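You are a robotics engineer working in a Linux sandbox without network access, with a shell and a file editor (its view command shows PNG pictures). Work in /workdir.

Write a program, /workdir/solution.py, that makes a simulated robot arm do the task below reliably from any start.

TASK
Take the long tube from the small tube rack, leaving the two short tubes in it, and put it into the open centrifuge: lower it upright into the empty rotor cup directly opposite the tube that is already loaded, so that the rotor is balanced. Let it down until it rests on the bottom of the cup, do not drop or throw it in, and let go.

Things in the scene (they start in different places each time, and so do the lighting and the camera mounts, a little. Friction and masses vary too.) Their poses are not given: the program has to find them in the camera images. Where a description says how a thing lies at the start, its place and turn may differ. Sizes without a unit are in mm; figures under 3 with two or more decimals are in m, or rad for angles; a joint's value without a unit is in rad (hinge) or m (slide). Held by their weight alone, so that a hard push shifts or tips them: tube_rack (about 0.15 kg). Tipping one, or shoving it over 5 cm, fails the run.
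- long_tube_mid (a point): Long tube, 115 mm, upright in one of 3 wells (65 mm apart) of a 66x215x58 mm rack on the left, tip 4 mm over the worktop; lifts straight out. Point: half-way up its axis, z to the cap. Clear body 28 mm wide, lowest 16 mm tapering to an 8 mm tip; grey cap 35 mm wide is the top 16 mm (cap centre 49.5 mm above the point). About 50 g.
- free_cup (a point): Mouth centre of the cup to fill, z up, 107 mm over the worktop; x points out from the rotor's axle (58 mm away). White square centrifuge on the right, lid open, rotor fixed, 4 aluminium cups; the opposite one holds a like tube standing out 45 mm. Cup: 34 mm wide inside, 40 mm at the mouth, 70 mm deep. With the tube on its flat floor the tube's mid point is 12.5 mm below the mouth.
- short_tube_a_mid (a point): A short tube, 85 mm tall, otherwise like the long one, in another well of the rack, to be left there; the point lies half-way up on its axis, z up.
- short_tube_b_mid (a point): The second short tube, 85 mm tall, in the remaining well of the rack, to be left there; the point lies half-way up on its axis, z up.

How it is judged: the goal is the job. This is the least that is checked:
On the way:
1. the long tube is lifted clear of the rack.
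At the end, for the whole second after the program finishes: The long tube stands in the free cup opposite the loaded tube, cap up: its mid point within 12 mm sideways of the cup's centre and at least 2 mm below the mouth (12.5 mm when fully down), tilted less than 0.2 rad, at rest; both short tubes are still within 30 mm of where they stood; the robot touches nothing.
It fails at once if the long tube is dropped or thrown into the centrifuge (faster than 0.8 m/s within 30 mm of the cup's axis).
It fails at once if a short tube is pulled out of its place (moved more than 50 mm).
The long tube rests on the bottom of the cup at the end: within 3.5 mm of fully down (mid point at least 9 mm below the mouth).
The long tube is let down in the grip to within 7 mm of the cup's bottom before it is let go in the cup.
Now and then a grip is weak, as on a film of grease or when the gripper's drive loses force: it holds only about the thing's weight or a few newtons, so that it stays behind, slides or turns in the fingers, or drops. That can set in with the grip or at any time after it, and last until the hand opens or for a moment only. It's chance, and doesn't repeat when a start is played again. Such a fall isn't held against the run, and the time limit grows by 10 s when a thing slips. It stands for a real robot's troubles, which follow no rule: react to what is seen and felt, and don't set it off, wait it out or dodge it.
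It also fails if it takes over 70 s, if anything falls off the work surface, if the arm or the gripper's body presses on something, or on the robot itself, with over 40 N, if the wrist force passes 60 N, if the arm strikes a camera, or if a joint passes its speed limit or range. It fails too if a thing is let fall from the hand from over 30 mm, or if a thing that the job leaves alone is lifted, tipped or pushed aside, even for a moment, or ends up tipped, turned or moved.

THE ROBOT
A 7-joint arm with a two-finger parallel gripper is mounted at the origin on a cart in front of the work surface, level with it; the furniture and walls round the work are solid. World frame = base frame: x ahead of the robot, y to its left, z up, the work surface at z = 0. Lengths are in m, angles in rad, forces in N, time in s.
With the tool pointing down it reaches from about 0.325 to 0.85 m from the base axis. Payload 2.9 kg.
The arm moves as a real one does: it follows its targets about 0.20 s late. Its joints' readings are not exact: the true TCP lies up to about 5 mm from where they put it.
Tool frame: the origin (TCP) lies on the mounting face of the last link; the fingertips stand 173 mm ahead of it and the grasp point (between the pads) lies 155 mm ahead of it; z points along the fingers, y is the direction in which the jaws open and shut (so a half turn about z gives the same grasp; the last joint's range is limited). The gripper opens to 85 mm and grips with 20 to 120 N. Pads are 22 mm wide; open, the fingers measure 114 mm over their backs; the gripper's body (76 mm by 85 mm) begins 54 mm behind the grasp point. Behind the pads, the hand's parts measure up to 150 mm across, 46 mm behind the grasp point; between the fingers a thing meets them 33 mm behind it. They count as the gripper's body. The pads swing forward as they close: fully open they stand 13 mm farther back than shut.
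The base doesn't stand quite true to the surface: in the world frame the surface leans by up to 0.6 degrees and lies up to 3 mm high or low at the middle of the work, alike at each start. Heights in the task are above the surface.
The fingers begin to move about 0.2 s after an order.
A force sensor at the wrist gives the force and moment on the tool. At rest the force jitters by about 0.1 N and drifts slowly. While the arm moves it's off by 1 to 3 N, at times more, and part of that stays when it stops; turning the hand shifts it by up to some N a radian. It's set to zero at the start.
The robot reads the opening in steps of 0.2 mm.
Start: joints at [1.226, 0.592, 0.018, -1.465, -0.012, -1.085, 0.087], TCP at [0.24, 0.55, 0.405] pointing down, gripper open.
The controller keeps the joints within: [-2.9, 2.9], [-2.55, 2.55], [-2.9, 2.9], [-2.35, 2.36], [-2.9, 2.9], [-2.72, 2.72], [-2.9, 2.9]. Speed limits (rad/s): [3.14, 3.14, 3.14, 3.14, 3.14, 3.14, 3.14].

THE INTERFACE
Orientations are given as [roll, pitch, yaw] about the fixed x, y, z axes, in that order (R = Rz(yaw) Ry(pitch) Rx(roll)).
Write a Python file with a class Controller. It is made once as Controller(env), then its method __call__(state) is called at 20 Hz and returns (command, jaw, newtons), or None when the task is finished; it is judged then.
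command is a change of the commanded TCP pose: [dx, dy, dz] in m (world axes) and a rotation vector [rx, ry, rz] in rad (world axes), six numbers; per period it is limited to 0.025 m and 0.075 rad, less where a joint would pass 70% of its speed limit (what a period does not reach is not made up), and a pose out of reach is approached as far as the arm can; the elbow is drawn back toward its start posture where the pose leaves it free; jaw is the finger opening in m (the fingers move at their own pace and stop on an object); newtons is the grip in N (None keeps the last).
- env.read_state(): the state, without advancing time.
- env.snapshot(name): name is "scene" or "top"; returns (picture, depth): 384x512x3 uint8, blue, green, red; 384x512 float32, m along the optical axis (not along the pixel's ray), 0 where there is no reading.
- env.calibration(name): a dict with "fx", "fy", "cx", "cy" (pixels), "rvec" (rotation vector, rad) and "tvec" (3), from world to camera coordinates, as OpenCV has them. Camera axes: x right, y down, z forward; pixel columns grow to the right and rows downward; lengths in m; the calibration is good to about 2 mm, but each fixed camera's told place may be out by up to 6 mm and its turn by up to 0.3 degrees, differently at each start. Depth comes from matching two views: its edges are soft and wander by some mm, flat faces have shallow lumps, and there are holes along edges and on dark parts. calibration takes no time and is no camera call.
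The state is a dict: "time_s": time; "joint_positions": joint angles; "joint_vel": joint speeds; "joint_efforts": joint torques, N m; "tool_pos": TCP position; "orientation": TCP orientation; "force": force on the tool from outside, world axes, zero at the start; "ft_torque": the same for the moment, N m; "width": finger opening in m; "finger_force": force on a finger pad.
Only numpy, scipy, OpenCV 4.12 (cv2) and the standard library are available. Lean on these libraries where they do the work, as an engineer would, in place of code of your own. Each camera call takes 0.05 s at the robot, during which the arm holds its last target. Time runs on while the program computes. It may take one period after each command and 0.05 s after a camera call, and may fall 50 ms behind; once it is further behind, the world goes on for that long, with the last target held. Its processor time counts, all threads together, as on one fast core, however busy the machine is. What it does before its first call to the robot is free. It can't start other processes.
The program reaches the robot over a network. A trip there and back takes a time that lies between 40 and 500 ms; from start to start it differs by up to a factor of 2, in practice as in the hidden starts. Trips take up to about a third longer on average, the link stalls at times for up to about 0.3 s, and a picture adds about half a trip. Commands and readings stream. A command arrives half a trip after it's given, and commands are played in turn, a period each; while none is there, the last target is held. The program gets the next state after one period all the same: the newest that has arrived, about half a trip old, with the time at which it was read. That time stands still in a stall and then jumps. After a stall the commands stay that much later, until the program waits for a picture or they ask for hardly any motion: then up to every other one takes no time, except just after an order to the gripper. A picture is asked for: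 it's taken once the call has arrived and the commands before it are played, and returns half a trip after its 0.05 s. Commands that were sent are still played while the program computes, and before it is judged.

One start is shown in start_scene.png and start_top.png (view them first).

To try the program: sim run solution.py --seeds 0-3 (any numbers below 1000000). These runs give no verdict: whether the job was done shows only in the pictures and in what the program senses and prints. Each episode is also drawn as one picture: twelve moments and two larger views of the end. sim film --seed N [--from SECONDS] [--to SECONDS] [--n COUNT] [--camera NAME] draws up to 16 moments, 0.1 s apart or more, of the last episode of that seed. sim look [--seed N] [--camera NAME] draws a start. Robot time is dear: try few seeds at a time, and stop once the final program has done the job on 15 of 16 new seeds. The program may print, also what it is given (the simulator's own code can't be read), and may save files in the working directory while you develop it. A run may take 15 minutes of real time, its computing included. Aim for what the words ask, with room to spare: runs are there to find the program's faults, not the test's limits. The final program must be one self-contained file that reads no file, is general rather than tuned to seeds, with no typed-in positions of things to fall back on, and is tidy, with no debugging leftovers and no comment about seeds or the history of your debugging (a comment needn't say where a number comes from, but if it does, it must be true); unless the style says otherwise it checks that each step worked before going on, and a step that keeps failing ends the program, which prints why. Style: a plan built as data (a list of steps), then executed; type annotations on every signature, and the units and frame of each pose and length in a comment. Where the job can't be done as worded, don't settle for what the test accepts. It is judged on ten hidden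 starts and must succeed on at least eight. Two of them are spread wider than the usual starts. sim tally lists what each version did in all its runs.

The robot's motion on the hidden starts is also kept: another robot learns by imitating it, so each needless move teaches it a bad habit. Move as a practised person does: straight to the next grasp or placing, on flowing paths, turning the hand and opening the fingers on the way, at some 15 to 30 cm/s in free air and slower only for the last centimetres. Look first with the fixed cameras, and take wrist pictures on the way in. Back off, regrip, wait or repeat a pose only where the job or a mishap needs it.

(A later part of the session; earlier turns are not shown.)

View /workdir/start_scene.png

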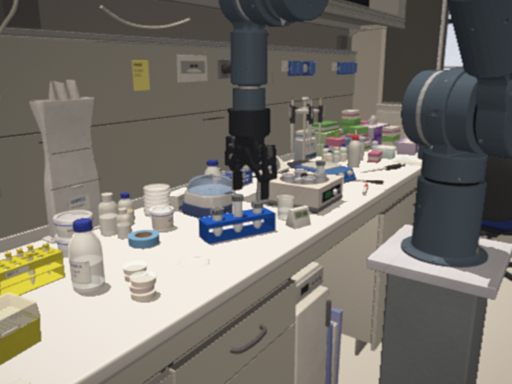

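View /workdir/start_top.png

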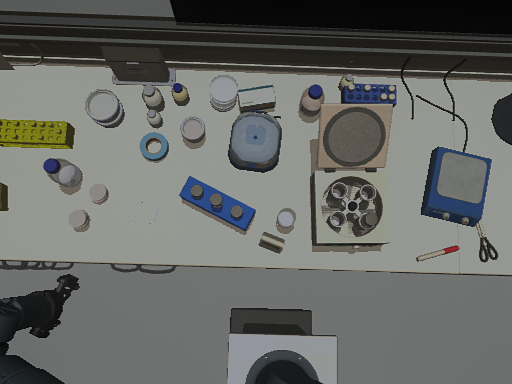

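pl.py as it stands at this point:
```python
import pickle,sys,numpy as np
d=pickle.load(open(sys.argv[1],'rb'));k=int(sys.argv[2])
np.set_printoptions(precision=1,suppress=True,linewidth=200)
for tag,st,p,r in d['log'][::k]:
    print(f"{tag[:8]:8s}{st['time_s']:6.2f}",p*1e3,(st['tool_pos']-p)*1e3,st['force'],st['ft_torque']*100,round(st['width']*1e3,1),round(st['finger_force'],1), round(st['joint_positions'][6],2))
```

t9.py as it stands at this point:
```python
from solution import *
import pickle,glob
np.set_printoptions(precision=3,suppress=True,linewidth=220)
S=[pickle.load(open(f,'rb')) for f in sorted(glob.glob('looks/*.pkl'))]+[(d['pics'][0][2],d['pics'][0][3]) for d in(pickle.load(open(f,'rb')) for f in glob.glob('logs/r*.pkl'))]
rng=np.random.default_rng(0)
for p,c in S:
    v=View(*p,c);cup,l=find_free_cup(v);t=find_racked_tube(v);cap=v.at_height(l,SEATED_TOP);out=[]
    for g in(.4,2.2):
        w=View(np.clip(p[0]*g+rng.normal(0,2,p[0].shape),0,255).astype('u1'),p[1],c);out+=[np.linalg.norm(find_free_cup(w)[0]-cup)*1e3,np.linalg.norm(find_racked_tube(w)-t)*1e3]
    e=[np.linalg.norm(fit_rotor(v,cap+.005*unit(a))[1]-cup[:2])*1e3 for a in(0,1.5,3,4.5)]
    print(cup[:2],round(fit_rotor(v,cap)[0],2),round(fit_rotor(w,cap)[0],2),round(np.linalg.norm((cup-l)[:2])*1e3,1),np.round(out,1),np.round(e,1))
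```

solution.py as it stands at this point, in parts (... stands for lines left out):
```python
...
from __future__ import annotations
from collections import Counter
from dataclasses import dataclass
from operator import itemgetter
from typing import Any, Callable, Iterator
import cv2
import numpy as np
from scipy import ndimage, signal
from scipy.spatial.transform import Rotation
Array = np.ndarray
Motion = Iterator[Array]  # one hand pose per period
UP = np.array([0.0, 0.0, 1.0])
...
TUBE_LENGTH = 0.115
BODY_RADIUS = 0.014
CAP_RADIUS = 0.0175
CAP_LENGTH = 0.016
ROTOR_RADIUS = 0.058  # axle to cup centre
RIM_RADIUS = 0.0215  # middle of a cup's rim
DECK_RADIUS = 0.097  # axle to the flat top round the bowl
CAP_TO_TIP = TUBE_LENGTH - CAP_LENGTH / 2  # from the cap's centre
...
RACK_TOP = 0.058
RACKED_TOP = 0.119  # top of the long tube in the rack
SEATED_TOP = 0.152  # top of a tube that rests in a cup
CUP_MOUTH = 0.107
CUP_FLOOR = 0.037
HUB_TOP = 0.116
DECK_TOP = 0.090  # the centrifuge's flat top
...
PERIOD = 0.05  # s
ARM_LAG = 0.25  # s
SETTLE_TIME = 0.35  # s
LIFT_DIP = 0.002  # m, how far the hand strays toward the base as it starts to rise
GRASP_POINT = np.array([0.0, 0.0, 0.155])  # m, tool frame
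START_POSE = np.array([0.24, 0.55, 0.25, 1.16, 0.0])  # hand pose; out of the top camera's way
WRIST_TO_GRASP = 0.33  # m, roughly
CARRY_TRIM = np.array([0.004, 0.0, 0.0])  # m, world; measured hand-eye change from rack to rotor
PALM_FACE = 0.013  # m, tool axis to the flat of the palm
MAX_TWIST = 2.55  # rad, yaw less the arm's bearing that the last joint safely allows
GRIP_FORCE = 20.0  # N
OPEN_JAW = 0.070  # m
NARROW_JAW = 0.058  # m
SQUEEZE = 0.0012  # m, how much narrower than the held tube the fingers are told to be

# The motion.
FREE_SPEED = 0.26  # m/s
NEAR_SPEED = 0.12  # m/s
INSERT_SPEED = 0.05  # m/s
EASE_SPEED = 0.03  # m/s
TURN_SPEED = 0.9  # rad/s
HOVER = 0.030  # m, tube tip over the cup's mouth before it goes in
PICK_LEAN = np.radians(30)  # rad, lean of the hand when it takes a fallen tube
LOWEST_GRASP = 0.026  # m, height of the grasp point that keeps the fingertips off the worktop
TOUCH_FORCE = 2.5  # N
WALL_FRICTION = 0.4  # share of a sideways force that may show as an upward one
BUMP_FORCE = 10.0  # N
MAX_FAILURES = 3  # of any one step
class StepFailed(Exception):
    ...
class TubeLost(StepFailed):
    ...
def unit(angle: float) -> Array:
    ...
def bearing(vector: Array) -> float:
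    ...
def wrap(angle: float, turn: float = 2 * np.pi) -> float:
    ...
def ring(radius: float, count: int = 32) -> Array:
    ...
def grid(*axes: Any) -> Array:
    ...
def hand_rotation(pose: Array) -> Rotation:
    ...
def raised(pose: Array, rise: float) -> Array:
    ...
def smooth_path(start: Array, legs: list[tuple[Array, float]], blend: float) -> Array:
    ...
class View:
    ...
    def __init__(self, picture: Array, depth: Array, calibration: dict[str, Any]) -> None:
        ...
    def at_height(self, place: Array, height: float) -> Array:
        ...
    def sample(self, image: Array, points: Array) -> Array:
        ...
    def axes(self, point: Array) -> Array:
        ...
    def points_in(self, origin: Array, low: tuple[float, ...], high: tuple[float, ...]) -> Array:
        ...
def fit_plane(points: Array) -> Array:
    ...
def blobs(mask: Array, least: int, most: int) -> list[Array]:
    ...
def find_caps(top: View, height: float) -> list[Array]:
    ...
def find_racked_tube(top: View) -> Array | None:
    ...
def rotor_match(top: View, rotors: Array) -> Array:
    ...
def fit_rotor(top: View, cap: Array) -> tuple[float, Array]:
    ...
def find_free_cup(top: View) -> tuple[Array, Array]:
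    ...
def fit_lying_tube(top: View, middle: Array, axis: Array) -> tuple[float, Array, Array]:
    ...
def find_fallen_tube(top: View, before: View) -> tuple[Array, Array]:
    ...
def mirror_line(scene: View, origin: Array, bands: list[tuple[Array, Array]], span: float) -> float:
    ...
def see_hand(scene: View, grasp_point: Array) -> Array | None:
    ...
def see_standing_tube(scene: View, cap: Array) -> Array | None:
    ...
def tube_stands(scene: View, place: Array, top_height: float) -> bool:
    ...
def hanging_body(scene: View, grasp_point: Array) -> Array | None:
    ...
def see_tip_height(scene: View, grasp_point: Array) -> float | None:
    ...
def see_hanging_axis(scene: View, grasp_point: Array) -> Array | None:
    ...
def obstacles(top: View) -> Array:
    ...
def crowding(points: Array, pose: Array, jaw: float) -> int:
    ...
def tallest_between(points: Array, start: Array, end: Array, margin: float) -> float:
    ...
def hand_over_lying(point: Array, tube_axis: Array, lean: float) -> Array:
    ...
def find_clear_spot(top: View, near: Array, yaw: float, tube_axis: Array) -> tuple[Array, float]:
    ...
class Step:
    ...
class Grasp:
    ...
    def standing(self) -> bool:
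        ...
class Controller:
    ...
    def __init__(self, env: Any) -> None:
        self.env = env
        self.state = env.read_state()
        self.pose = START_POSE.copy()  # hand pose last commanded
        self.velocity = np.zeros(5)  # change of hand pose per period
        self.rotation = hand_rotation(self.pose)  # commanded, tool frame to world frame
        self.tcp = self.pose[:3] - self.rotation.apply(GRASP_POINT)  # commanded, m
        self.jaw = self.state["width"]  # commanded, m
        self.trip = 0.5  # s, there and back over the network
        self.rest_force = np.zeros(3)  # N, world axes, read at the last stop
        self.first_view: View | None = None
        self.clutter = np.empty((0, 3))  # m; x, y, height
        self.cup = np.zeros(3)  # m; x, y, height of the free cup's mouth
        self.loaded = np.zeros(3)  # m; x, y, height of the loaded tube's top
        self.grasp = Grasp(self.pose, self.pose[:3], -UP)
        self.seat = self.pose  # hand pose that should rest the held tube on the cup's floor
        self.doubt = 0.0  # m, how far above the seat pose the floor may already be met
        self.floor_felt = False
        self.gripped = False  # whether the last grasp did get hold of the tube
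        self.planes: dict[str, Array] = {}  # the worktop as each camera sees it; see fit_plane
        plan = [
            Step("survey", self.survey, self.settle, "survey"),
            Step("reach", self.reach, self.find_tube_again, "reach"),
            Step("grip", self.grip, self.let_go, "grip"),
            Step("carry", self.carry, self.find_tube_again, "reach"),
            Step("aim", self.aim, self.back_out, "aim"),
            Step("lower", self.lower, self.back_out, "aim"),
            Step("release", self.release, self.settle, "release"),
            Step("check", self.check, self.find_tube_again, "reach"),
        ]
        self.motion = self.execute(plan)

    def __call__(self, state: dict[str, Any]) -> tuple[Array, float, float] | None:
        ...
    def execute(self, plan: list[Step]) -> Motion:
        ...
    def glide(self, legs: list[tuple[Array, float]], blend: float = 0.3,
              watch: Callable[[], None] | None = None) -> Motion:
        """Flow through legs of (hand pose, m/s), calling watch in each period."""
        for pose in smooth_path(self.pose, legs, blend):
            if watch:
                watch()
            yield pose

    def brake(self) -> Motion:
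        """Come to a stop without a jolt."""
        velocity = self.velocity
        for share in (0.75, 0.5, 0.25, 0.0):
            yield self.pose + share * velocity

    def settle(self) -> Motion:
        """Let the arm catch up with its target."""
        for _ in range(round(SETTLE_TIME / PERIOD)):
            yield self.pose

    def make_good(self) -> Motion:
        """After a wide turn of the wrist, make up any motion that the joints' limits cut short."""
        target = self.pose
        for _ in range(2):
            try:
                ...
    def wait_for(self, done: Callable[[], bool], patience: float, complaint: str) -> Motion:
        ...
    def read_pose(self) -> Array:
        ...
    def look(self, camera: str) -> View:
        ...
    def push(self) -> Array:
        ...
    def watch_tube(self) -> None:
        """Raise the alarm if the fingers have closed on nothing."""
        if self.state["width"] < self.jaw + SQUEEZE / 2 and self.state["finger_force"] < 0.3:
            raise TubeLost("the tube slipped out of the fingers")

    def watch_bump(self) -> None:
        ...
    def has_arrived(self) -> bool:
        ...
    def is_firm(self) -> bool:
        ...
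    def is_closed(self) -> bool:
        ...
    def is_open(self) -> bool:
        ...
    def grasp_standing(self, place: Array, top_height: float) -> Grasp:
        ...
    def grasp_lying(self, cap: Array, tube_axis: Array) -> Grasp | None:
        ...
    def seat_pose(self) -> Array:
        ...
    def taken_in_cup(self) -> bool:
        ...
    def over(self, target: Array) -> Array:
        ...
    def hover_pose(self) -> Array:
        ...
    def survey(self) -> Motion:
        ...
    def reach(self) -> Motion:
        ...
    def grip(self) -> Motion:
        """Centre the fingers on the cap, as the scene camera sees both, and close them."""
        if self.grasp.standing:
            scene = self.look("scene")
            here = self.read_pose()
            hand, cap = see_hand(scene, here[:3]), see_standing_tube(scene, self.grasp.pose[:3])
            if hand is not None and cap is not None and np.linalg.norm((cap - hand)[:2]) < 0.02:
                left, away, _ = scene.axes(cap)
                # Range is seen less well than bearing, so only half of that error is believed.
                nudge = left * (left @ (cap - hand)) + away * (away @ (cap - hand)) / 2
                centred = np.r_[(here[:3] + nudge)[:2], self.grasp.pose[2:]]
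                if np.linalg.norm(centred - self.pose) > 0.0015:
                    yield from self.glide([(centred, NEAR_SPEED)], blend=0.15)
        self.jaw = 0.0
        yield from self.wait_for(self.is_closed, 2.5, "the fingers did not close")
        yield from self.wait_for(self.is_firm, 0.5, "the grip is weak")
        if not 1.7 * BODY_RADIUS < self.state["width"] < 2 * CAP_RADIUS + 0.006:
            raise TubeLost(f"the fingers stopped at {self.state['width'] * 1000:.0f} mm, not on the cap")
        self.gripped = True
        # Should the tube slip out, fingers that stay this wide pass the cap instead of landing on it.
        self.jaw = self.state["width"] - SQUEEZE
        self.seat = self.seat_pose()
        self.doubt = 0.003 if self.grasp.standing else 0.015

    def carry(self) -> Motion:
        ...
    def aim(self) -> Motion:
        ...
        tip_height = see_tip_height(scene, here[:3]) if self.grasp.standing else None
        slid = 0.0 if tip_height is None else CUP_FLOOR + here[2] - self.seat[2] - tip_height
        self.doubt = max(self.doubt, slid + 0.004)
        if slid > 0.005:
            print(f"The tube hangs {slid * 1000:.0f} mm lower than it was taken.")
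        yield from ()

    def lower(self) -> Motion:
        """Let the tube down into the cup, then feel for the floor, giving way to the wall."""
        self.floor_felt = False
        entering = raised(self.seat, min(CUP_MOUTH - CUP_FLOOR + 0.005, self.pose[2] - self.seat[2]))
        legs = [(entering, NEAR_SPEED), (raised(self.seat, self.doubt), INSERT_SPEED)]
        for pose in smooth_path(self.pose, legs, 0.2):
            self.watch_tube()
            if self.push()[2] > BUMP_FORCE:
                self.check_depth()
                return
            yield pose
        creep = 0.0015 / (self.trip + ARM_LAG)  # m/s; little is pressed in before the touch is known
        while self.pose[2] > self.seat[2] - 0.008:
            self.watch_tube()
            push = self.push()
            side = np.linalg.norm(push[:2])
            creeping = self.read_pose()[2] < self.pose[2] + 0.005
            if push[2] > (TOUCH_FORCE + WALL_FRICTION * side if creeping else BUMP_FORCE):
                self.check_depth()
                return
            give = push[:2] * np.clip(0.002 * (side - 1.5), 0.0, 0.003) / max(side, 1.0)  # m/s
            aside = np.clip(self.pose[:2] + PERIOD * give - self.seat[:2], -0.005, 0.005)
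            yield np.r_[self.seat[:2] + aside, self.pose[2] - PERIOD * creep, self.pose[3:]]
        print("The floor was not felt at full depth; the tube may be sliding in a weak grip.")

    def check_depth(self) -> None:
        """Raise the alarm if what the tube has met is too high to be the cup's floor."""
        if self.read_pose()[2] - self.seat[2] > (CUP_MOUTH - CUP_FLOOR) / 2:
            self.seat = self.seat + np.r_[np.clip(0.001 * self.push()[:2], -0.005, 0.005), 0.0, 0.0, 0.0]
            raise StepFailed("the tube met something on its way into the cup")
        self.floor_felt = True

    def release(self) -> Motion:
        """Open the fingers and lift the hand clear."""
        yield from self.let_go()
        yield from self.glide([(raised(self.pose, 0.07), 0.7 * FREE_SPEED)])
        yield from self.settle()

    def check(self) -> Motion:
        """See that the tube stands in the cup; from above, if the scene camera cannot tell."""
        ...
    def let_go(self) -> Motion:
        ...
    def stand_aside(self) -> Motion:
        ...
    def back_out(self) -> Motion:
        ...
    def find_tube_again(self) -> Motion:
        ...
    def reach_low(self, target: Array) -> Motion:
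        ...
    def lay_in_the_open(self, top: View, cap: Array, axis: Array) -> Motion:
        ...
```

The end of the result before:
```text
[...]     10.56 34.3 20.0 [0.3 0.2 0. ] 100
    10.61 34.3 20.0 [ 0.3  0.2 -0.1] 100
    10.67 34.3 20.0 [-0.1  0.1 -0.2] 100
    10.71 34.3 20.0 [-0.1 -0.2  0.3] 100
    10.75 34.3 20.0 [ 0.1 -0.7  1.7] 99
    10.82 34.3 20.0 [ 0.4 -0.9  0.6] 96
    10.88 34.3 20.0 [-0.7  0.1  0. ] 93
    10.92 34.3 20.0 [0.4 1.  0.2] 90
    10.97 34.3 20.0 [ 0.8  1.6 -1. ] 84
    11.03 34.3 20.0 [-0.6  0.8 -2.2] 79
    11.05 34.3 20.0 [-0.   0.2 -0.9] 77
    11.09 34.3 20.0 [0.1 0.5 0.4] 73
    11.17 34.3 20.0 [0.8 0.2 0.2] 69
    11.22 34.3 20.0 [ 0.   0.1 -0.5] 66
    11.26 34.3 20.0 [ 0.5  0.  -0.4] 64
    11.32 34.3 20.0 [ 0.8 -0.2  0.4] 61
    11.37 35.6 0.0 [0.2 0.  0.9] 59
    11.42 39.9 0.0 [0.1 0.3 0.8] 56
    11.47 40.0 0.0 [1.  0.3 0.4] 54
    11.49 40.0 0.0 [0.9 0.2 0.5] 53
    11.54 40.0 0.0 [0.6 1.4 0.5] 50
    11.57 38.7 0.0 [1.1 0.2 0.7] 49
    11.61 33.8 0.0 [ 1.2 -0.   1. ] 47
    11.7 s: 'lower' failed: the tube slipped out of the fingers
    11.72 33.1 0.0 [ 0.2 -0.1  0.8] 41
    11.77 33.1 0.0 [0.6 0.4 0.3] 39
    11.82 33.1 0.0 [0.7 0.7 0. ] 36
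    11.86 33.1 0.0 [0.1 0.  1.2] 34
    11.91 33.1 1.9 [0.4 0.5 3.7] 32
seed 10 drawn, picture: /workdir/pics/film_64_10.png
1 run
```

```bash
cd /workdir; python3 - <<'E'
s=open('solution.py').read()
def rep(a,b):
    global s
    assert s.count(a)==1,(s.count(a),a)
    s=s.replace(a,b)
def between(a,b,new):
    global s
    i=s.index(a);j=s.index(b,i) if b else len(s);s=s[:i]+new+s[j:]
rep("        # Should the tube slip out, fingers that stay this wide pass the cap instead of landing on it.\n        self.jaw = self.state[\"width\"] - SQUEEZE\n","")
rep("SQUEEZE = 0.0012  # m, how much narrower than the held tube the fingers are told to be\n","")
rep('''        if self.state["width"] < self.jaw + SQUEEZE / 2 and self.state["finger_force"] < 0.3:
''','''        if self.state["width"] < 2 * BODY_RADIUS - 0.003:
            self.jaw = OPEN_JAW  # at once, or the shut fingers may come down on the cap
''')
between('    def brake(','    def settle(','''    def brake(self) -> Motion:
        """Come to a stop; on the way down, take back the descent that the arm has yet to make."""
        velocity, level = self.velocity, self.read_pose()[2]
        descending = velocity[2] < 0
        for share in (0.75, 0.5, 0.25, 0.0):
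            pose = self.pose + share * velocity
            if descending:
                pose[2] = self.pose[2] + np.clip(level - self.pose[2], 0.0, 0.012)
            yield pose

''')
between('    def lower(','    def release(','''    def lower(self) -> Motion:
        """Let the tube down into the cup until it is felt to rest on the floor."""
        self.floor_felt = False
        for pose in self.descent():
            self.watch_tube()
            push, level = self.push(), self.read_pose()[2]
            creeping = level < self.seat[2] + self.doubt + 0.005
            if push[2] > (TOUCH_FORCE + WALL_FRICTION * np.linalg.norm(push[:2]) if creeping else BUMP_FORCE):
                break
            yield pose
        else:
            print("The floor was not felt at full depth; the tube may be sliding in a weak grip.")
            return
        if level - self.seat[2] > (CUP_MOUTH - CUP_FLOOR) / 2:
            self.blocked = True
            self.seat = self.seat + np.r_[np.clip(0.001 * push[:2], -0.005, 0.005), 0.0, 0.0, 0.0]
            raise StepFailed("the tube met something on its way into the cup")
        self.floor_felt = True
        if not creeping:
            yield from self.brake()

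    def descent(self) -> Motion:
        """The way into the cup: briskly to just over its floor, then creeping and giving way to its wall."""
        entering = raised(self.seat, min(CUP_MOUTH - CUP_FLOOR + 0.005, self.pose[2] - self.seat[2]))
        speed = INSERT_SPEED / 5 if self.blocked else INSERT_SPEED
        yield from self.glide([(entering, NEAR_SPEED), (raised(self.seat, self.doubt), speed)], blend=0.2)
        creep = 0.0015 / (self.trip + ARM_LAG)  # m/s; little is pressed in before the touch is known
        while self.pose[2] > self.seat[2] - 0.008:
            side = self.push()[:2]
            force = np.linalg.norm(side)
            give = side / max(force, 1.0) * np.clip(0.002 * (force - 1.5), 0.0, 0.003)  # m/s
            aside = np.clip(self.pose[:2] + PERIOD * give - self.seat[:2], -0.005, 0.005)
            yield np.r_[self.seat[:2] + aside, self.pose[2] - PERIOD * creep, self.pose[3:]]

''')
rep("        self.floor_felt = False\n        self.gripped","        self.blocked = False  # whether an insertion has been stopped short\n        self.floor_felt = False\n        self.gripped")
open('solution.py','w').write(s)
E
cat solution.py devtail.py > dev.py
cat dev.py - > m1.py <<'E'
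_Dev=Controller
class Controller(_Dev):
    n=0
    def __call__(s,st):
        r=super().__call__(st)
        if r is not None and s.tag=='lower' and (s.n or s.pose[2]<s.seat[2]+.075):
            s.n+=1
            if s.n<5: return r[0],.04,r[2]
        return r
E
sim run m1.py --seeds 10-11
```

```text
seed 10: ran (20.18 s, 0.07 s of it while the program computed)
  peaks (forces smoothed over 0.04 s; joint_speed as a share of its limit): {'wrist_N': 4.89, 'joint_speed': 0.33}
  printed:
    The tube hangs 7 mm lower than it was taken.
    11.3 s: 'lower' failed: the tube slipped out of the fingers
    18.1 s: the long tube stands in the cup opposite the loaded one.
    log 5158
seed 11: ran (19.38 s, 0.17 s of it while the program computed)
  peaks (forces smoothed over 0.04 s; joint_speed as a share of its limit): {'wrist_N': 3.23, 'joint_speed': 0.38}
  printed:
    10.7 s: 'lower' failed: the tube slipped out of the fingers
    17.5 s: the long tube stands in the cup opposite the loaded one.
    log 4861
seed 10 drawn, picture: /workdir/pics/film_66_10.png
seed 11 drawn, picture: /workdir/pics/film_66_11.png
2 run
```

```bash
cd /workdir; python3 pl.py logs/r5158.pkl 4 | cut -c1-125 | sed -n '20,100p'; cat > v6.py <<'E'
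from solution import *
import pickle,glob
r=[]
for f in sorted(glob.glob('logs/r*.pkl')):
    d=pickle.load(open(f,'rb'))
    for p in d['pics']:
        if p[0]!='aim' or abs(p[5][4])>.1:continue
        v=View(*p[2],p[3]);st=p[4];g=st['tool_pos']+Rotation.from_euler('xyz',st['orientation']).apply(GRASP_POINT)
        h=see_tip_height(v,g);e=v.at_height(g,h+.099)[2]-g[2]
        print(f,round(e*1e3,1),(p[5][:3]-g).round(4),v.plane.round(4),round((CUP_FLOOR+g[2]-(p[5][2]-.1)-h)*1e3,1))
        gg=np.arange(.06,-.12,-.0005);u=np.arange(.03,-.03,-.0005)
        im=v.sample(p[2][0],g-v.axes(g)[1]*.014+gg[:,None,None]*UP+u[None,:,None]*v.axes(g)[0]);im[int((.06-e)/.0005),::4]=(0,0,255);r.append(im)
cv2.imwrite('a.png',np.hstack(r))
E
python3 v6.py
```

View /workdir/a.png

```text
grip      4.80 [601.4 304.9 266. ] [ 0.3 -0.2  0. ] [ 0.8 -2.9 -0.2] [  5.1   1.7 -10.4] 68.6 0.0 -1.66
carry     5.12 [601.5 304.9 266.1] [ 0.2 -0.  -0.7] [ 0.7 -2.9  1.5] [ 4.6  2.4 -9.8] 34.3 20.1 -1.67
carry     5.33 [601.8 305.1 268.1] [-0.2 -0.2 -2.7] [ 1.  -2.7 -0.9] [ 5.6  2.1 -9.4] 34.3 20.0 -1.67
carry     5.53 [602.7 305.5 275.6] [-0.8 -0.7 -9.9] [ 1.  -2.7 -0.6] [ 4.3  2.3 -9.3] 34.3 20.0 -1.67
carry     5.70 [602.8 305.6 300.4] [ -1.   -0.7 -34.8] [ 0.7 -2.6 -0.7] [ 3.7  1.8 -9.3] 34.3 20.0 -1.68
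carry     5.91 [602.4 305.3 340.5] [ -0.4  -0.3 -74.6] [ 0.7 -2.3 -0.6] [ 3.8  2.5 -8.8] 34.3 20.0 -1.68
carry     6.12 [601.7 303.6 380.9] [   1.     1.9 -113.3] [ 0.8 -2.9 -1.2] [ 5.6  0.7 -9.7] 34.3 20.0 -1.68
carry     6.33 [599.5 282.5 405.7] [   2.4   22.5 -134.1] [ 1.4 -2.  -3. ] [ 13.5  -9.7 -10.6] 34.3 20.0 -1.69
carry     6.53 [595.2 235.4 409.5] [   7.6   69.4 -107.1] [ 0.6 -2.1 -1.2] [ 5.6  0.5 -9.7] 34.3 20.0 -1.69
carry     6.73 [590.6 183.6 409.5] [ 12.5 120.1 -62.7] [ 1.2 -2.7 -1. ] [ 7.5 -1.3 -9.1] 34.3 20.0 -1.7
carry     6.89 [585.9 131.9 409.5] [ 15.7 170.3 -31.5] [ 0.9 -2.7  0.5] [ 4.9 -0.2 -9.3] 34.7 3.8 -1.7
carry     7.08 [581.3  80.1 409.5] [ 19.6 208.8  -4.9] [ 1.6 -0.7  0.5] [ 16.6  -8.3 -10.2] 34.1 23.0 -1.73
carry     7.32 [576.6  28.3 409.5] [ 17.5 203.    0.4] [ 1.4 -3.4  0.2] [ 1.6  0.8 -8.3] 34.1 23.0 -1.79
carry     7.53 [572.  -23.5 409.5] [ 17.5 199.8   1.6] [ 0.4 -2.2  2. ] [ 4.5  0.8 -8.2] 34.1 23.0 -1.86
carry     7.68 [567.3 -75.3 409.5] [ 18.7 212.9   1.8] [ 2.3 -3.7 -0.2] [ 4.8  0.4 -8.9] 34.1 23.0 -1.92
carry     7.92 [ 562.7 -127.1  409.5] [ 17.7 202.4   2. ] [ 1.3 -5.4 -0.2] [ 4.6  0.6 -8.9] 34.1 23.0 -2.01
carry     8.13 [ 558.  -178.9  409.5] [ 17.4 200.4   2.1] [-0.2 -0.7 -0.2] [ 3.7  0.5 -8.7] 34.1 23.0 -2.08
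carry     8.32 [ 553.4 -229.9  409.2] [ 17.7 204.1   2.5] [ 0.1 -2.   1.4] [ 3.5 -0.6 -7. ] 34.1 23.0 -2.15
carry     8.51 [ 550.4 -263.9  402.8] [ 15.1 188.8   9.2] [ 2.4 -4.1 -0.8] [ 4.2 -2.1 -8.7] 34.1 23.0 -2.23
carry     8.72 [ 549.8 -270.1  395.3] [  8.8 139.4  19.7] [-0.1 -2.5 -0.5] [ 3.4  0.7 -7.8] 34.1 23.0 -2.31
carry     8.90 [ 549.8 -270.1  394.5] [ 5.8 94.1 20.8] [-2.1 -1.4 -1.7] [ 4.9  2.4 -9.5] 34.1 23.0 -2.37
carry     9.11 [ 549.8 -270.1  394.5] [-0.3 40.7 20. ] [ 1.1 -2.5  0.1] [-0.3  1.1 -8.2] 34.1 23.0 -2.43
lower    10.11 [ 549.8 -270.1  393.3] [ 0.4 -0.2  1.3] [-0.  -2.5 -0.5] [ 3.3 -0.7 -7.1] 34.1 23.0 -2.47
lower    10.32 [ 549.8 -270.1  377.1] [ 0.4 -0.3 17.5] [ 0.3 -2.2 -0.5] [ 3.1 -1.3 -7.3] 34.1 23.0 -2.47
lower    10.53 [ 549.8 -270.1  362.5] [ 0.5 -0.3 32.2] [ 0.2 -2.2 -0.6] [ 3.8 -0.9 -7.1] 34.1 23.0 -2.47
lower    10.71 [ 549.8 -270.1  352.4] [ 2.1 -1.  41. ] [-0.1 -2.9 -0. ] [ 4.6  1.4 -6.7] 34.1 23.0 -2.47
lower    10.92 [ 549.8 -270.1  342.4] [ 1.2 -0.6 35.9] [ 0.2 -1.5 -0.7] [ 3.6  0.2 -8.1] 34.1 23.0 -2.47
lower    11.09 [ 549.8 -270.1  332.4] [ 0.5 -0.3 32.3] [ 0.1 -2.   0.6] [ 3.2  0.6 -8.3] 40.0 0.0 -2.47
lower    11.32 [ 549.8 -270.1  336.9] [ 0.4 -0.1 16.4] [ 0.6 -2.8  0.3] [ 2.9 -0.2 -7.9] 24.2 0.0 -2.47
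lower    11.49 [ 549.8 -270.1  353.4] [ 0.3 -0.3 -8.8] [ 0.9 -2.2  0.1] [ 4.2 -0.9 -8.1] 0.3 0.0 -2.47
lower    11.72 [ 549.8 -270.1  353.4] [  0.2  -0.1 -20.7] [ 0.1 -2.6  0.4] [ 4.2  0.4 -6.9] 0.0 0.0 -2.47
reach    12.52 [ 549.6 -270.1  353.5] [ 0.2  0.  -1.6] [ 0.6 -2.7  0.1] [ 3.7 -0.5 -8.2] 70.1 0.0 -2.47
reach    12.72 [ 547.5 -270.1  350.7] [ 2.4 -0.2  1.5] [ 0.8 -2.5 -0.3] [ 4.8  0.1 -8.1] 70.1 0.0 -2.47
reach    12.95 [ 545.9 -270.1  333.7] [ 4.  -0.3 19.8] [ 0.7 -2.3  0.2] [ 4.3 -0.8 -7.9] 70.1 0.0 -2.47
reach    13.12 [ 545.8 -270.1  311.3] [ 4.1 -0.3 42.3] [ 0.5 -2.3  0. ] [ 3.5 -0.6 -7.8] 70.1 0.0 -2.46
reach    13.28 [ 545.8 -270.1  300. ] [ 4.1 -0.3 53.6] [ 0.7 -2.3 -0.1] [ 5.  -0.5 -8.2] 70.1 0.0 -2.45
reach    13.53 [ 545.8 -270.1  299. ] [ 1.8 -1.7 48.1] [ 0.7 -2.5  1.5] [ 1.   0.1 -7.4] 70.1 0.0 -2.44
reach    13.74 [ 545.8 -270.1  299. ] [-0.2 -1.6 19.9] [ 0.2 -2.1 -0.6] [ 4.2  0.9 -8.2] 70.1 0.0 -2.44
grip     14.56 [ 546.5 -270.1  299. ] [-0.8 -0.5  0.3] [ 0.3 -2.  -0.1] [ 2.9 -0.4 -7.6] 70.1 0.0 -2.44
grip     14.76 [ 547.8 -270.   299. ] [-2.2 -0.5  0.3] [ 0.4 -2.3 -0.2] [ 3.6  0.7 -7.1] 70.1 0.0 -2.44
grip     14.94 [ 547.8 -270.   299. ] [-2.2 -0.6  0.1] [ 0.3 -2.1  0. ] [ 2.9 -1.  -6.8] 70.1 0.0 -2.44
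grip     15.18 [ 547.8 -270.   299. ] [-2.1 -0.2 -1.3] [ 0.2 -2.2 -0. ] [ 2.6  2.  -7.5] 70.1 0.0 -2.43
grip     15.35 [ 547.8 -270.   299. ] [-1.3  0.6 -1.8] [ 0.3 -2.2  0. ] [ 2.1 -0.  -7.3] 70.1 0.0 -2.43
grip     15.54 [ 547.8 -270.   299. ] [-1.   0.9 -1.8] [ 0.4 -2.5 -0.3] [ 3.5  0.2 -8.2] 47.0 0.0 -2.43
release  15.76 [ 547.8 -270.   299. ] [ 0.1  0.8 -1.3] [ 0.5 -2.4 -0.4] [ 3.9  0.2 -7.5] 34.3 20.0 -2.43
release  15.98 [ 547.8 -270.   299. ] [ 0.8  0.8 -1. ] [ 0.3 -2.5 -0.5] [ 4.4  0.8 -8.6] 34.3 20.0 -2.43
release  16.18 [ 547.8 -270.   299. ] [ 1.1  1.  -1. ] [ 0.4 -2.6 -0.8] [ 4.   0.8 -8.2] 34.3 20.0 -2.43
release  16.32 [ 547.8 -270.   300.8] [ 1.2  1.1 -2.8] [ 0.4 -2.6 -0.2] [ 4.3  0.9 -8.1] 53.8 0.0 -2.43
release  16.57 [ 547.8 -270.   319. ] [  0.1  -0.  -21.1] [ 0.2 -2.  -0.1] [ 4.6  2.7 -7.8] 70.1 0.0 -2.43
release  16.77 [ 547.8 -270.   351. ] [ -0.   -0.5 -53. ] [ 0.2 -2.5 -0. ] [ 2.7  0.7 -8.1] 70.1 0.0 -2.43
release  16.98 [ 547.8 -270.   367.6] [ -0.5   0.4 -69.7] [ 0.3 -3.1 -0.6] [ 4.   0.2 -8.6] 70.1 0.0 -2.43
release  17.17 [ 547.8 -270.   369. ] [ -0.1   0.6 -54.4] [-1.3 -1.4  0.6] [ 5.4 -1.3 -7.9] 70.1 0.0 -2.43
release  17.38 [ 547.8 -270.   369. ] [  0.5  -0.6 -19.2] [-0.2 -2.4  2. ] [ 4.   0.4 -8.6] 70.1 0.0 -2.43
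logs/r4148.pkl -8.0 [-0.0011 -0.0005 -0.0006] [-0.0006  0.0065 -0.0013] -0.6
logs/r4262.pkl -12.5 [-0.0005  0.0001  0.    ] [-0.0021  0.007  -0.0041] 1.4
logs/r4354.pkl -4.0 [-0.0004  0.0001 -0.0002] [-0.0016  0.0041  0.0019] -1.5
logs/r4517.pkl -9.6 [-0.0007 -0.     -0.0007] [-0.003   0.0049 -0.0017] -2.8
logs/r4861.pkl -6.1 [-0.0001 -0.0001 -0.0006] [-0.0025  0.0035  0.0011] -0.8
logs/r5158.pkl -11.1 [-0.0004  0.0001 -0.0001] [-0.001   0.0068  0.0017] 6.9
logs/r5464.pkl -1.1 [-0.0004  0.0001  0.0005] [-0.0007  0.004   0.0055] -3.0
logs/r5647.pkl -14.1 [ 0.0003 -0.     -0.0005] [ 0.0004  0.008  -0.008 ] -1.8
logs/r5903.pkl -1.0 [-0.0003 -0.0001 -0.0002] [0.0003 0.0007 0.0038] -1.4
logs/r5931.pkl -11.5 [-0.0004  0.     -0.0004] [-0.0011  0.0053 -0.0041] 1.6
logs/r6141.pkl -1.5 [-0.0007  0.0007 -0.0008] [0.0008 0.0042 0.0019] -2.9
```

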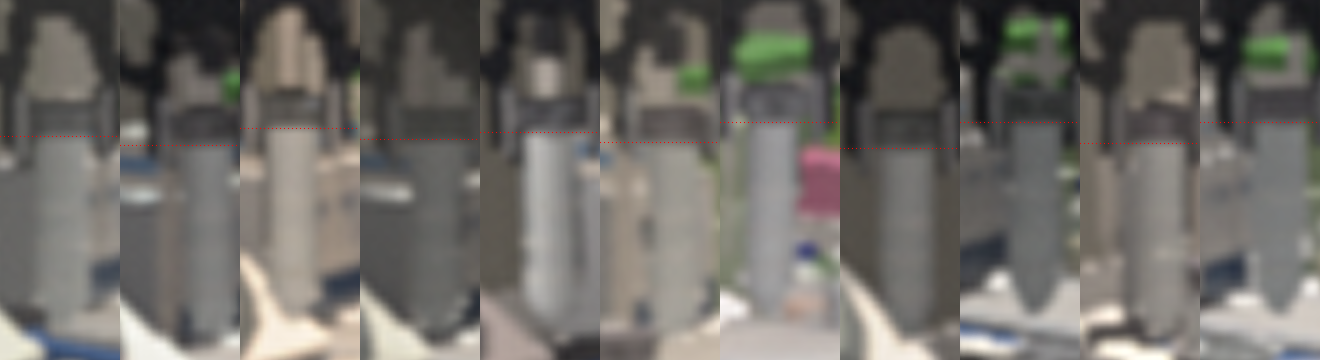

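```bash
cd /workdir; python3 - <<'E'
s=open('solution.py').read()
def rep(a,b):
    global s
    assert s.count(a)==1,(s.count(a),a)
    s=s.replace(a,b)
rep('''        self.floor_felt = False
        for pose in self.descent():''','''        self.floor_felt = False
        touched_at = np.inf  # s, since when the upward force has lasted
        for pose in self.descent():''')
rep('''            if push[2] > (TOUCH_FORCE + WALL_FRICTION * np.linalg.norm(push[:2]) if creeping else BUMP_FORCE):
                break
''','''            touching = creeping and push[2] > TOUCH_FORCE + WALL_FRICTION * np.linalg.norm(push[:2])
            touched_at = min(touched_at, self.state["time_s"]) if touching else np.inf
            if self.state["time_s"] > touched_at or push[2] > BUMP_FORCE:
                break
''')
open('solution.py','w').write(s)
E
awk 'length>112{print FILENAME": "FNR": "length}' solution.py; sed -n '1,80p;395,800p' solution.py
```

```text
solution.py: 889: 113
"""Move the long tube from the rack into the rotor cup opposite the loaded tube.

The top camera finds the tube and the cup. The scene camera centres the fingers on the cap and
checks how the tube hangs before it goes in. The wrist sensor finds the bottom of the cup.

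Units are m, rad, s and N. Points are in the world frame unless a comment says otherwise, and a
"height" is measured from the worktop. A hand pose is [x, y, z, yaw, pitch]: the grasp point in
the world frame, the turn about world z, and the lean about the jaw axis (0 points straight down).
"""
from __future__ import annotations

from collections import Counter
from dataclasses import dataclass
from operator import itemgetter
from typing import Any, Callable, Iterator

import cv2
import numpy as np
from scipy import ndimage, signal
from scipy.spatial.transform import Rotation

Array = np.ndarray
Motion = Iterator[Array]  # one hand pose per period
UP = np.array([0.0, 0.0, 1.0])

# Sizes of the things, m.
TUBE_LENGTH = 0.115
BODY_RADIUS = 0.014
CAP_RADIUS = 0.0175
CAP_LENGTH = 0.016
ROTOR_RADIUS = 0.058  # axle to cup centre
RIM_RADIUS = 0.0215  # middle of a cup's rim
DECK_RADIUS = 0.097  # axle to the flat top round the bowl
CAP_TO_TIP = TUBE_LENGTH - CAP_LENGTH / 2  # from the cap's centre

# Heights above the worktop, m.
RACK_TOP = 0.058
RACKED_TOP = 0.119  # top of the long tube in the rack
SEATED_TOP = 0.152  # top of a tube that rests in a cup
CUP_MOUTH = 0.107
CUP_FLOOR = 0.037
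HUB_TOP = 0.116
DECK_TOP = 0.090  # the centrifuge's flat top

# The robot.
PERIOD = 0.05  # s
ARM_LAG = 0.25  # s
SETTLE_TIME = 0.35  # s
LIFT_DIP = 0.002  # m, how far the hand strays toward the base as it starts to rise
GRASP_POINT = np.array([0.0, 0.0, 0.155])  # m, tool frame
START_POSE = np.array([0.24, 0.55, 0.25, 1.16, 0.0])  # hand pose; out of the top camera's way
WRIST_TO_GRASP = 0.33  # m, roughly
CARRY_TRIM = np.array([0.004, 0.0, 0.0])  # m, world; measured hand-eye change from rack to rotor
PALM_FACE = 0.013  # m, tool axis to the flat of the palm
MAX_TWIST = 2.55  # rad, yaw less the arm's bearing that the last joint safely allows
GRIP_FORCE = 20.0  # N
OPEN_JAW = 0.070  # m
NARROW_JAW = 0.058  # m

# The motion.
FREE_SPEED = 0.26  # m/s
NEAR_SPEED = 0.12  # m/s
INSERT_SPEED = 0.05  # m/s
EASE_SPEED = 0.03  # m/s
TURN_SPEED = 0.9  # rad/s
HOVER = 0.030  # m, tube tip over the cup's mouth before it goes in
PICK_LEAN = np.radians(30)  # rad, lean of the hand when it takes a fallen tube
LOWEST_GRASP = 0.026  # m, height of the grasp point that keeps the fingertips off the worktop
TOUCH_FORCE = 2.5  # N
WALL_FRICTION = 0.4  # share of a sideways force that may show as an upward one
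BUMP_FORCE = 10.0  # N
MAX_FAILURES = 3  # of any one step


class StepFailed(Exception):
    """A step's check did not pass; the message says why."""


class TubeLost(StepFailed):
    """The tube has left the fingers, whatever the step."""
def obstacles(top: View) -> Array:
    """What stands on the worktop within reach, as points (m; x, y, height)."""
    own_hand = np.linalg.norm(top.points[..., :2] - START_POSE[:2], axis=-1) < 0.1
    seen = top.in_reach & ~own_hand & (top.height > 0.02) & (top.height < 0.3)
    return np.c_[top.points[seen][:, :2], top.height[seen]]


def crowding(points: Array, pose: Array, jaw: float) -> int:
    """How many points (m; x, y, height) lie in or close by the hand at a pose, opened to jaw (m)."""
    x, y, z = hand_rotation(pose).inv().apply(points - pose[:3]).T  # m, tool axes, from the grasp point
    fingers = (abs(x) < 0.016) & (abs(abs(y) - jaw / 2 - 0.009) < 0.012) & (z < 0.02)
    body = (abs(x) < 0.04) & (abs(y) < 0.078) & (z < -0.035)
    return int(np.count_nonzero(fingers | body))


def tallest_between(points: Array, start: Array, end: Array, margin: float) -> float:
    """Greatest height (m) of the points within margin (m) of the line from start to end (x, y)."""
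    line, offsets = end[:2] - start[:2], points[:, :2] - start[:2]
    share = np.clip(offsets @ line / max(line @ line, 1e-9), 0, 1)
    close = np.linalg.norm(offsets - share[:, None] * line, axis=1) < margin
    return float(np.percentile(points[close, 2], 99)) if close.any() else 0.0


def hand_over_lying(point: Array, tube_axis: Array, lean: float) -> Array:
    """Hand pose across a lying tube at a point (m; x, y, height), leaning (rad) over its cap end."""
    yaw = bearing(point) + wrap(bearing(tube_axis) - bearing(point), np.pi)
    lowest = LOWEST_GRASP + 0.007 * np.sin(lean)  # m; a leaning pad's corner hangs lower
    return np.r_[point[:2], max(point[2], lowest), yaw, -np.sign(unit(yaw) @ tube_axis) * lean]


def find_clear_spot(top: View, near: Array, yaw: float, tube_axis: Array) -> tuple[Array, float]:
    """The nearest roomy place to lay a tube that a hand at yaw (rad) holds along tube_axis.

    Returns the place of its cap (m; x, y, height) and how far (rad) to turn it on the way.
    """
    points = obstacles(top)[::3]
    bare = ndimage.binary_closing(abs(top.height) < 0.014, iterations=2)
    room = (ndimage.distance_transform_edt(bare) * top.eye[2] / top.focal[0]).astype(np.float32)  # m
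    spots = grid(np.arange(0.44, 0.68, 0.02), np.arange(-0.8, 0.8, 0.04))  # range (m), bearing (rad)
    caps = np.array([reach * unit(angle) + UP * CAP_RADIUS for reach, angle in spots])
    for cap in caps[np.argsort(np.linalg.norm(caps - near, axis=1))]:
        for across in sorted(bearing(cap) + np.array([-np.pi / 2, np.pi / 2]) - yaw, key=abs):
            axis = unit(bearing(tube_axis) + across)
            line = top.at_height(cap, 0.0) + np.outer([-0.02, 0.0, 0.035, 0.07, 0.09], axis)
            if top.sample(room, line).min() < 0.05:
                continue
            poses = [hand_over_lying(cap + run * axis, axis, lean)
                     for run, lean in ((-0.015, PICK_LEAN), (CAP_TO_TIP / 2, 0.0))]
            if not any(crowding(points, pose, OPEN_JAW) for pose in poses):
                return cap, across
    raise StepFailed("there is no clear place to lay the fallen tube")


# ---------------------------------------------------------------- the job

@dataclass(frozen=True)
class Step:
    """One step of the plan. If its check fails, the remedy runs and the plan goes on at resume."""

    name: str
    action: Callable[[], Motion]
    remedy: Callable[[], Motion]
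    resume: str


@dataclass(frozen=True)
class Grasp:
    """How the tube is to be taken."""

    pose: Array  # hand pose with the cap between the pads
    cap: Array  # m; x, y, height of the cap's centre
    tube_axis: Array  # unit vector from cap to tip, world frame

    @property
    def standing(self) -> bool:
        """Whether the tube stands upright, rather than lies."""
        return bool(self.tube_axis[2] < -0.99)


class Controller:
    """Builds the plan and plays it, one command per period."""

    def __init__(self, env: Any) -> None:
        self.env = env
        self.state = env.read_state()
        self.pose = START_POSE.copy()  # hand pose last commanded
        self.velocity = np.zeros(5)  # change of hand pose per period
        self.rotation = hand_rotation(self.pose)  # commanded, tool frame to world frame
        self.tcp = self.pose[:3] - self.rotation.apply(GRASP_POINT)  # commanded, m
        self.jaw = self.state["width"]  # commanded, m
        self.trip = 0.5  # s, there and back over the network
        self.rest_force = np.zeros(3)  # N, world axes, read at the last stop
        self.first_view: View | None = None
        self.clutter = np.empty((0, 3))  # m; x, y, height
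        self.cup = np.zeros(3)  # m; x, y, height of the free cup's mouth
        self.loaded = np.zeros(3)  # m; x, y, height of the loaded tube's top
        self.grasp = Grasp(self.pose, self.pose[:3], -UP)
        self.seat = self.pose  # hand pose that should rest the held tube on the cup's floor
        self.doubt = 0.0  # m, how far above the seat pose the floor may already be met
        self.blocked = False  # whether an insertion has been stopped short
        self.floor_felt = False
        self.gripped = False  # whether the last grasp did get hold of the tube
        self.planes: dict[str, Array] = {}  # the worktop as each camera sees it; see fit_plane
        plan = [
            Step("survey", self.survey, self.settle, "survey"),
            Step("reach", self.reach, self.find_tube_again, "reach"),
            Step("grip", self.grip, self.let_go, "grip"),
            Step("carry", self.carry, self.find_tube_again, "reach"),
            Step("aim", self.aim, self.back_out, "aim"),
            Step("lower", self.lower, self.back_out, "aim"),
            Step("release", self.release, self.settle, "release"),
            Step("check", self.check, self.find_tube_again, "reach"),
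        ]
        self.motion = self.execute(plan)

    def __call__(self, state: dict[str, Any]) -> tuple[Array, float, float] | None:
        self.state = state
        pose = next(self.motion, None)
        if pose is None:
            return None
        rotation = hand_rotation(pose)
        tcp = pose[:3] - rotation.apply(GRASP_POINT)
        command = np.r_[tcp - self.tcp, (rotation * self.rotation.inv()).as_rotvec()]
        self.velocity, self.pose, self.tcp, self.rotation = pose - self.pose, pose, tcp, rotation
        return command, self.jaw, GRIP_FORCE

    def execute(self, plan: list[Step]) -> Motion:
        """Run the steps in turn, with their remedies; give up on one that keeps failing."""
        names = [step.name for step in plan]
        failures: Counter[str] = Counter()
        index = 0
        while index < len(plan):
            step = plan[index]
            try:
                yield from step.action()
                index += 1
                continue
            except TubeLost as lost:
                reason, remedy, resume = lost, self.find_tube_again, "reach"
            except StepFailed as failure:
                reason, remedy, resume = failure, step.remedy, step.resume
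            print(f"{self.state['time_s']:.1f} s: '{step.name}' failed: {reason}")
            failures[step.name] += 1
            yield from self.brake()
            try:
                if failures[step.name] >= MAX_FAILURES:
                    raise StepFailed(f"'{step.name}' failed {MAX_FAILURES} times")
                yield from remedy()
            except StepFailed as failure:
                print(f"Giving up: {failure}.")
                return
            index = names.index(resume)
        print(f"{self.state['time_s']:.1f} s: the long tube stands in the cup opposite the loaded one.")

    # ------------------------------------------------------------ moving and sensing

    def glide(self, legs: list[tuple[Array, float]], blend: float = 0.3,
              watch: Callable[[], None] | None = None) -> Motion:
        """Flow through legs of (hand pose, m/s), calling watch in each period."""
        for pose in smooth_path(self.pose, legs, blend):
            if watch:
                watch()
            yield pose

    def brake(self) -> Motion:
        """Come to a stop; on the way down, take back the descent that the arm has yet to make."""
        velocity, level = self.velocity, self.read_pose()[2]
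        descending = velocity[2] < 0
        for share in (0.75, 0.5, 0.25, 0.0):
            pose = self.pose + share * velocity
            if descending:
                pose[2] = self.pose[2] + np.clip(level - self.pose[2], 0.0, 0.012)
            yield pose

    def settle(self) -> Motion:
        """Let the arm catch up with its target."""
        for _ in range(round(SETTLE_TIME / PERIOD)):
            yield self.pose

    def make_good(self) -> Motion:
        """After a wide turn of the wrist, make up any motion that the joints' limits cut short."""
        target = self.pose
        for _ in range(2):
            try:
                yield from self.wait_for(self.has_arrived, 2.0, "the arm fell short")
                return
            except StepFailed:
                self.pose, self.tcp = self.read_pose(), np.array(self.state["tool_pos"])
                self.rotation = Rotation.from_euler("xyz", self.state["orientation"])
                yield from self.glide([(target, NEAR_SPEED)])
        yield from self.wait_for(self.has_arrived, 2.0, "the arm cannot reach the pose")

    def wait_for(self, done: Callable[[], bool], patience: float, complaint: str) -> Motion:
        """Hold still until the readings show done, for at most patience (s) of them."""
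        deadline = self.state["time_s"] + patience
        while not done():
            if self.state["time_s"] > deadline:
                raise StepFailed(complaint)
            yield self.pose

    def read_pose(self) -> Array:
        """The hand pose that the joints last reported."""
        rotation = Rotation.from_euler("xyz", self.state["orientation"])
        _, pitch, yaw = rotation.as_euler("xyz")
        point = self.state["tool_pos"] + rotation.apply(GRASP_POINT)
        return np.r_[point, self.pose[3] + wrap(yaw - self.pose[3]), pitch]

    def look(self, camera: str) -> View:
        """Take a picture with the arm at rest, and fresh readings with it."""
        picture, depth = self.env.snapshot(camera)
        self.state = self.env.read_state()
        self.rest_force = np.array(self.state["force"])
        view = View(picture, depth, self.env.calibration(camera))
        self.planes[camera] = view.plane
        return view

    def push(self) -> Array:
        """Force on the hand since the last stop (N, world axes)."""
        return self.state["force"] - self.rest_force

    def watch_tube(self) -> None:
        """Raise the alarm if the fingers have closed on nothing."""
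        if self.state["width"] < 2 * BODY_RADIUS - 0.003:
            self.jaw = OPEN_JAW  # at once, or the shut fingers may come down on the cap
            raise TubeLost("the tube slipped out of the fingers")

    def watch_bump(self) -> None:
        """Raise the alarm if the hand comes down on something."""
        if self.push()[2] > BUMP_FORCE:
            raise StepFailed("the hand came down on something")

    def has_arrived(self) -> bool:
        """Whether the readings show the hand at its commanded pose."""
        askew = Rotation.from_euler("xyz", self.state["orientation"]) * self.rotation.inv()
        return bool(np.linalg.norm(self.state["tool_pos"] - self.tcp) < 0.004 and askew.magnitude() < 0.02)

    def is_firm(self) -> bool:
        """Whether the fingers press as hard as they should, or have shut on nothing."""
        return self.state["finger_force"] > GRIP_FORCE / 2 or self.state["width"] < BODY_RADIUS

    def is_closed(self) -> bool:
        """Whether the fingers have come in to the cap."""
        return not self.is_open() or self.is_firm()

    def is_open(self) -> bool:
        """Whether the fingers are well off the cap."""
        return self.state["width"] > 2 * CAP_RADIUS + 0.006

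    # ------------------------------------------------------------ choosing grasps

    def grasp_standing(self, place: Array, top_height: float) -> Grasp:
        """From above at a place (m; x, y), facing the scene camera as nearly as clutter allows."""
        camera = self.env.calibration("scene")
        eye = -Rotation.from_rotvec(np.ravel(camera["rvec"])).inv().apply(np.ravel(camera["tvec"]))
        cap = np.r_[place[:2], top_height - CAP_LENGTH / 2]
        yaws = bearing(eye - cap) + np.array([0.0, -0.2, 0.2, -0.4, 0.4, -0.6, 0.6])
        poses = [np.r_[cap, min(yaw, bearing(cap) + MAX_TWIST), 0.0] for yaw in yaws]
        crowds = [max(crowding(self.clutter, pose, OPEN_JAW), 2) for pose in poses]
        return Grasp(poses[int(np.argmin(crowds))], cap, -UP)

    def grasp_lying(self, cap: Array, tube_axis: Array) -> Grasp | None:
        """Leaning over the cap (m; x, y, height), so as to stand the tube up; None if there is no room."""
        pose = hand_over_lying(cap, tube_axis, PICK_LEAN)
        wrist = pose[:3] - hand_rotation(pose).apply([0.0, 0.0, WRIST_TO_GRASP])
        if 0.35 < np.linalg.norm(wrist[:2]) < 0.75 and crowding(self.clutter, pose, NARROW_JAW) < 5:
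            return Grasp(pose, cap, tube_axis)
        return None

    def seat_pose(self) -> Array:
        """The hand pose that puts the tube, as it has just been gripped, on the cup's floor."""
        if self.taken_in_cup():
            return self.pose
        taken, axis = self.grasp.pose, self.grasp.tube_axis
        shift = self.pose[:3] - taken[:3]  # m, what the camera and the arm disagree by
        slope = np.mean(list(self.planes.values()), axis=0)[:2]
        cap = np.r_[self.cup[:2], CUP_FLOOR + CAP_TO_TIP + slope @ (self.cup - taken[:3])[:2]] + shift
        if self.grasp.standing:
            return np.r_[cap + CARRY_TRIM, min(taken[3], bearing(cap) + MAX_TWIST), 0.0]
        # A leaning hand stays beside the rotor: clear of the lid and away from the loaded tube.
        pitch = taken[4] + np.arctan2(axis @ unit(taken[3]), -axis[2])
        yaws = bearing(cap) + np.array([-np.pi / 2, np.pi / 2])
        towards_loaded = [np.sign(pitch) * unit(yaw) @ (self.loaded - self.cup) for yaw in yaws]
        seat = np.r_[cap, yaws[np.argmin(towards_loaded)], pitch]
        seat[:3] -= (hand_rotation(seat) * hand_rotation(taken).inv()).apply(self.grasp.cap - taken[:3])
        return seat

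    def taken_in_cup(self) -> bool:
        """Whether the grasp is on a tube that has already slipped into the free cup."""
        return self.grasp.standing and bool(np.linalg.norm((self.grasp.pose[:3] - self.cup)[:2]) < CAP_RADIUS)

    def over(self, target: Array) -> Array:
        """A hand pose above a target one, high enough to get to in a straight line."""
        tallest = tallest_between(self.clutter, self.pose, target, 0.07)
        return raised(target, max(0.06, tallest + 0.04 - target[2]))

    def hover_pose(self) -> Array:
        """The hand pose that holds the tube's tip just over the cup."""
        return raised(self.seat, CUP_MOUTH - CUP_FLOOR + HOVER)

    # ------------------------------------------------------------ steps

    def survey(self) -> Motion:
        """Find the long tube and the free cup from above."""
        asked = self.state["time_s"]
        top = self.look("top")
        self.trip = float(np.clip(self.state["time_s"] - asked, 0.2, 0.7))
        tube = find_racked_tube(top)
        if tube is None:
            raise StepFailed("no long tube is seen in the rack")
        self.cup, self.loaded = find_free_cup(top)
        self.first_view, self.clutter = top, obstacles(top)
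        self.grasp = self.grasp_standing(tube, RACKED_TOP)
        yield from ()

    def reach(self) -> Motion:
        """Swing over the tube and come down with the fingers on either side of its cap."""
        if self.grasp.standing:
            self.jaw = OPEN_JAW
            legs = [(self.over(self.grasp.pose), FREE_SPEED), (self.grasp.pose, NEAR_SPEED)]
            yield from self.glide(legs, watch=self.watch_bump)
            yield from self.settle()
        else:
            yield from self.reach_low(self.grasp.pose)

    def grip(self) -> Motion:
        """Centre the fingers on the cap, as the scene camera sees both, and close them."""
        if self.grasp.standing:
            scene = self.look("scene")
            here = self.read_pose()
            hand, cap = see_hand(scene, here[:3]), see_standing_tube(scene, self.grasp.pose[:3])
            if hand is not None and cap is not None and np.linalg.norm((cap - hand)[:2]) < 0.02:
                left, away, _ = scene.axes(cap)
                # Range is seen less well than bearing, so only half of that error is believed.
                nudge = left * (left @ (cap - hand)) + away * (away @ (cap - hand)) / 2
                centred = np.r_[(here[:3] + nudge)[:2], self.grasp.pose[2:]]
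                if np.linalg.norm(centred - self.pose) > 0.0015:
                    yield from self.glide([(centred, NEAR_SPEED)], blend=0.15)
        self.jaw = 0.0
        yield from self.wait_for(self.is_closed, 2.5, "the fingers did not close")
        yield from self.wait_for(self.is_firm, 0.5, "the grip is weak")
        if not 1.7 * BODY_RADIUS < self.state["width"] < 2 * CAP_RADIUS + 0.006:
            raise TubeLost(f"the fingers stopped at {self.state['width'] * 1000:.0f} mm, not on the cap")
        self.gripped = True
        self.seat = self.seat_pose()
        self.doubt = 0.003 if self.grasp.standing else 0.015

    def carry(self) -> Motion:
        """Ease the tube straight up and take it over the cup in one arc."""
        if self.taken_in_cup():
            return
        hover = self.hover_pose()
        others = self.clutter[np.linalg.norm(self.clutter[:, :2] - self.grasp.pose[:2], axis=1) > 0.03]
        tip_height = max(tallest_between(others, self.pose, hover, 0.035) + 0.035, CUP_MOUTH + 0.045)
        across = raised(hover, tip_height - CUP_MOUTH - HOVER)
        eased = raised(self.pose, 0.01) + np.r_[LIFT_DIP * unit(bearing(self.pose)), 0.0, 0.0]
        clear = raised(self.pose, across[2] - self.pose[2])
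        legs = [(eased, EASE_SPEED), (clear, 0.8 * FREE_SPEED), (across, FREE_SPEED), (hover, NEAR_SPEED)]
        yield from self.glide(legs, watch=self.watch_tube)
        yield from self.settle() if self.grasp.standing else self.make_good()

    def aim(self) -> Motion:
        """See whether the tube has slid down in the fingers, and if so expect the floor sooner."""
        if self.taken_in_cup():
            return
        scene = self.look("scene")
        self.watch_tube()
        here = self.read_pose()
        tip_height = see_tip_height(scene, here[:3]) if self.grasp.standing else None
        slid = 0.0 if tip_height is None else CUP_FLOOR + here[2] - self.seat[2] - tip_height
        self.doubt = max(self.doubt, slid + 0.004)
        if slid > 0.005:
            print(f"The tube hangs {slid * 1000:.0f} mm lower than it was taken.")
        yield from ()

    def lower(self) -> Motion:
        """Let the tube down into the cup until it is felt to rest on the floor."""
        self.floor_felt = False
        touched_at = np.inf  # s, since when the upward force has lasted
        for pose in self.descent():
            self.watch_tube()
            push, level = self.push(), self.read_pose()[2]
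            creeping = level < self.seat[2] + self.doubt + 0.005
            touching = creeping and push[2] > TOUCH_FORCE + WALL_FRICTION * np.linalg.norm(push[:2])
            touched_at = min(touched_at, self.state["time_s"]) if touching else np.inf
            if self.state["time_s"] > touched_at or push[2] > BUMP_FORCE:
                break
            yield pose
        else:
            print("The floor was not felt at full depth; the tube may be sliding in a weak grip.")
            return
        if level - self.seat[2] > (CUP_MOUTH - CUP_FLOOR) / 2:
            self.blocked = True
            self.seat = self.seat + np.r_[np.clip(0.001 * push[:2], -0.005, 0.005), 0.0, 0.0, 0.0]
            raise StepFailed("the tube met something on its way into the cup")
        self.floor_felt = True
        if not creeping:
            yield from self.brake()

    def descent(self) -> Motion:
        """The way into the cup: briskly to just over its floor, then creeping and giving way to its wall."""
        entering = raised(self.seat, min(CUP_MOUTH - CUP_FLOOR + 0.005, self.pose[2] - self.seat[2]))
        speed = INSERT_SPEED / 5 if self.blocked else INSERT_SPEED
        yield from self.glide([(entering, NEAR_SPEED), (raised(self.seat, self.doubt), speed)], blend=0.2)
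        creep = 0.0015 / (self.trip + ARM_LAG)  # m/s; little is pressed in before the touch is known
        while self.pose[2] > self.seat[2] - 0.008:
            side = self.push()[:2]
```

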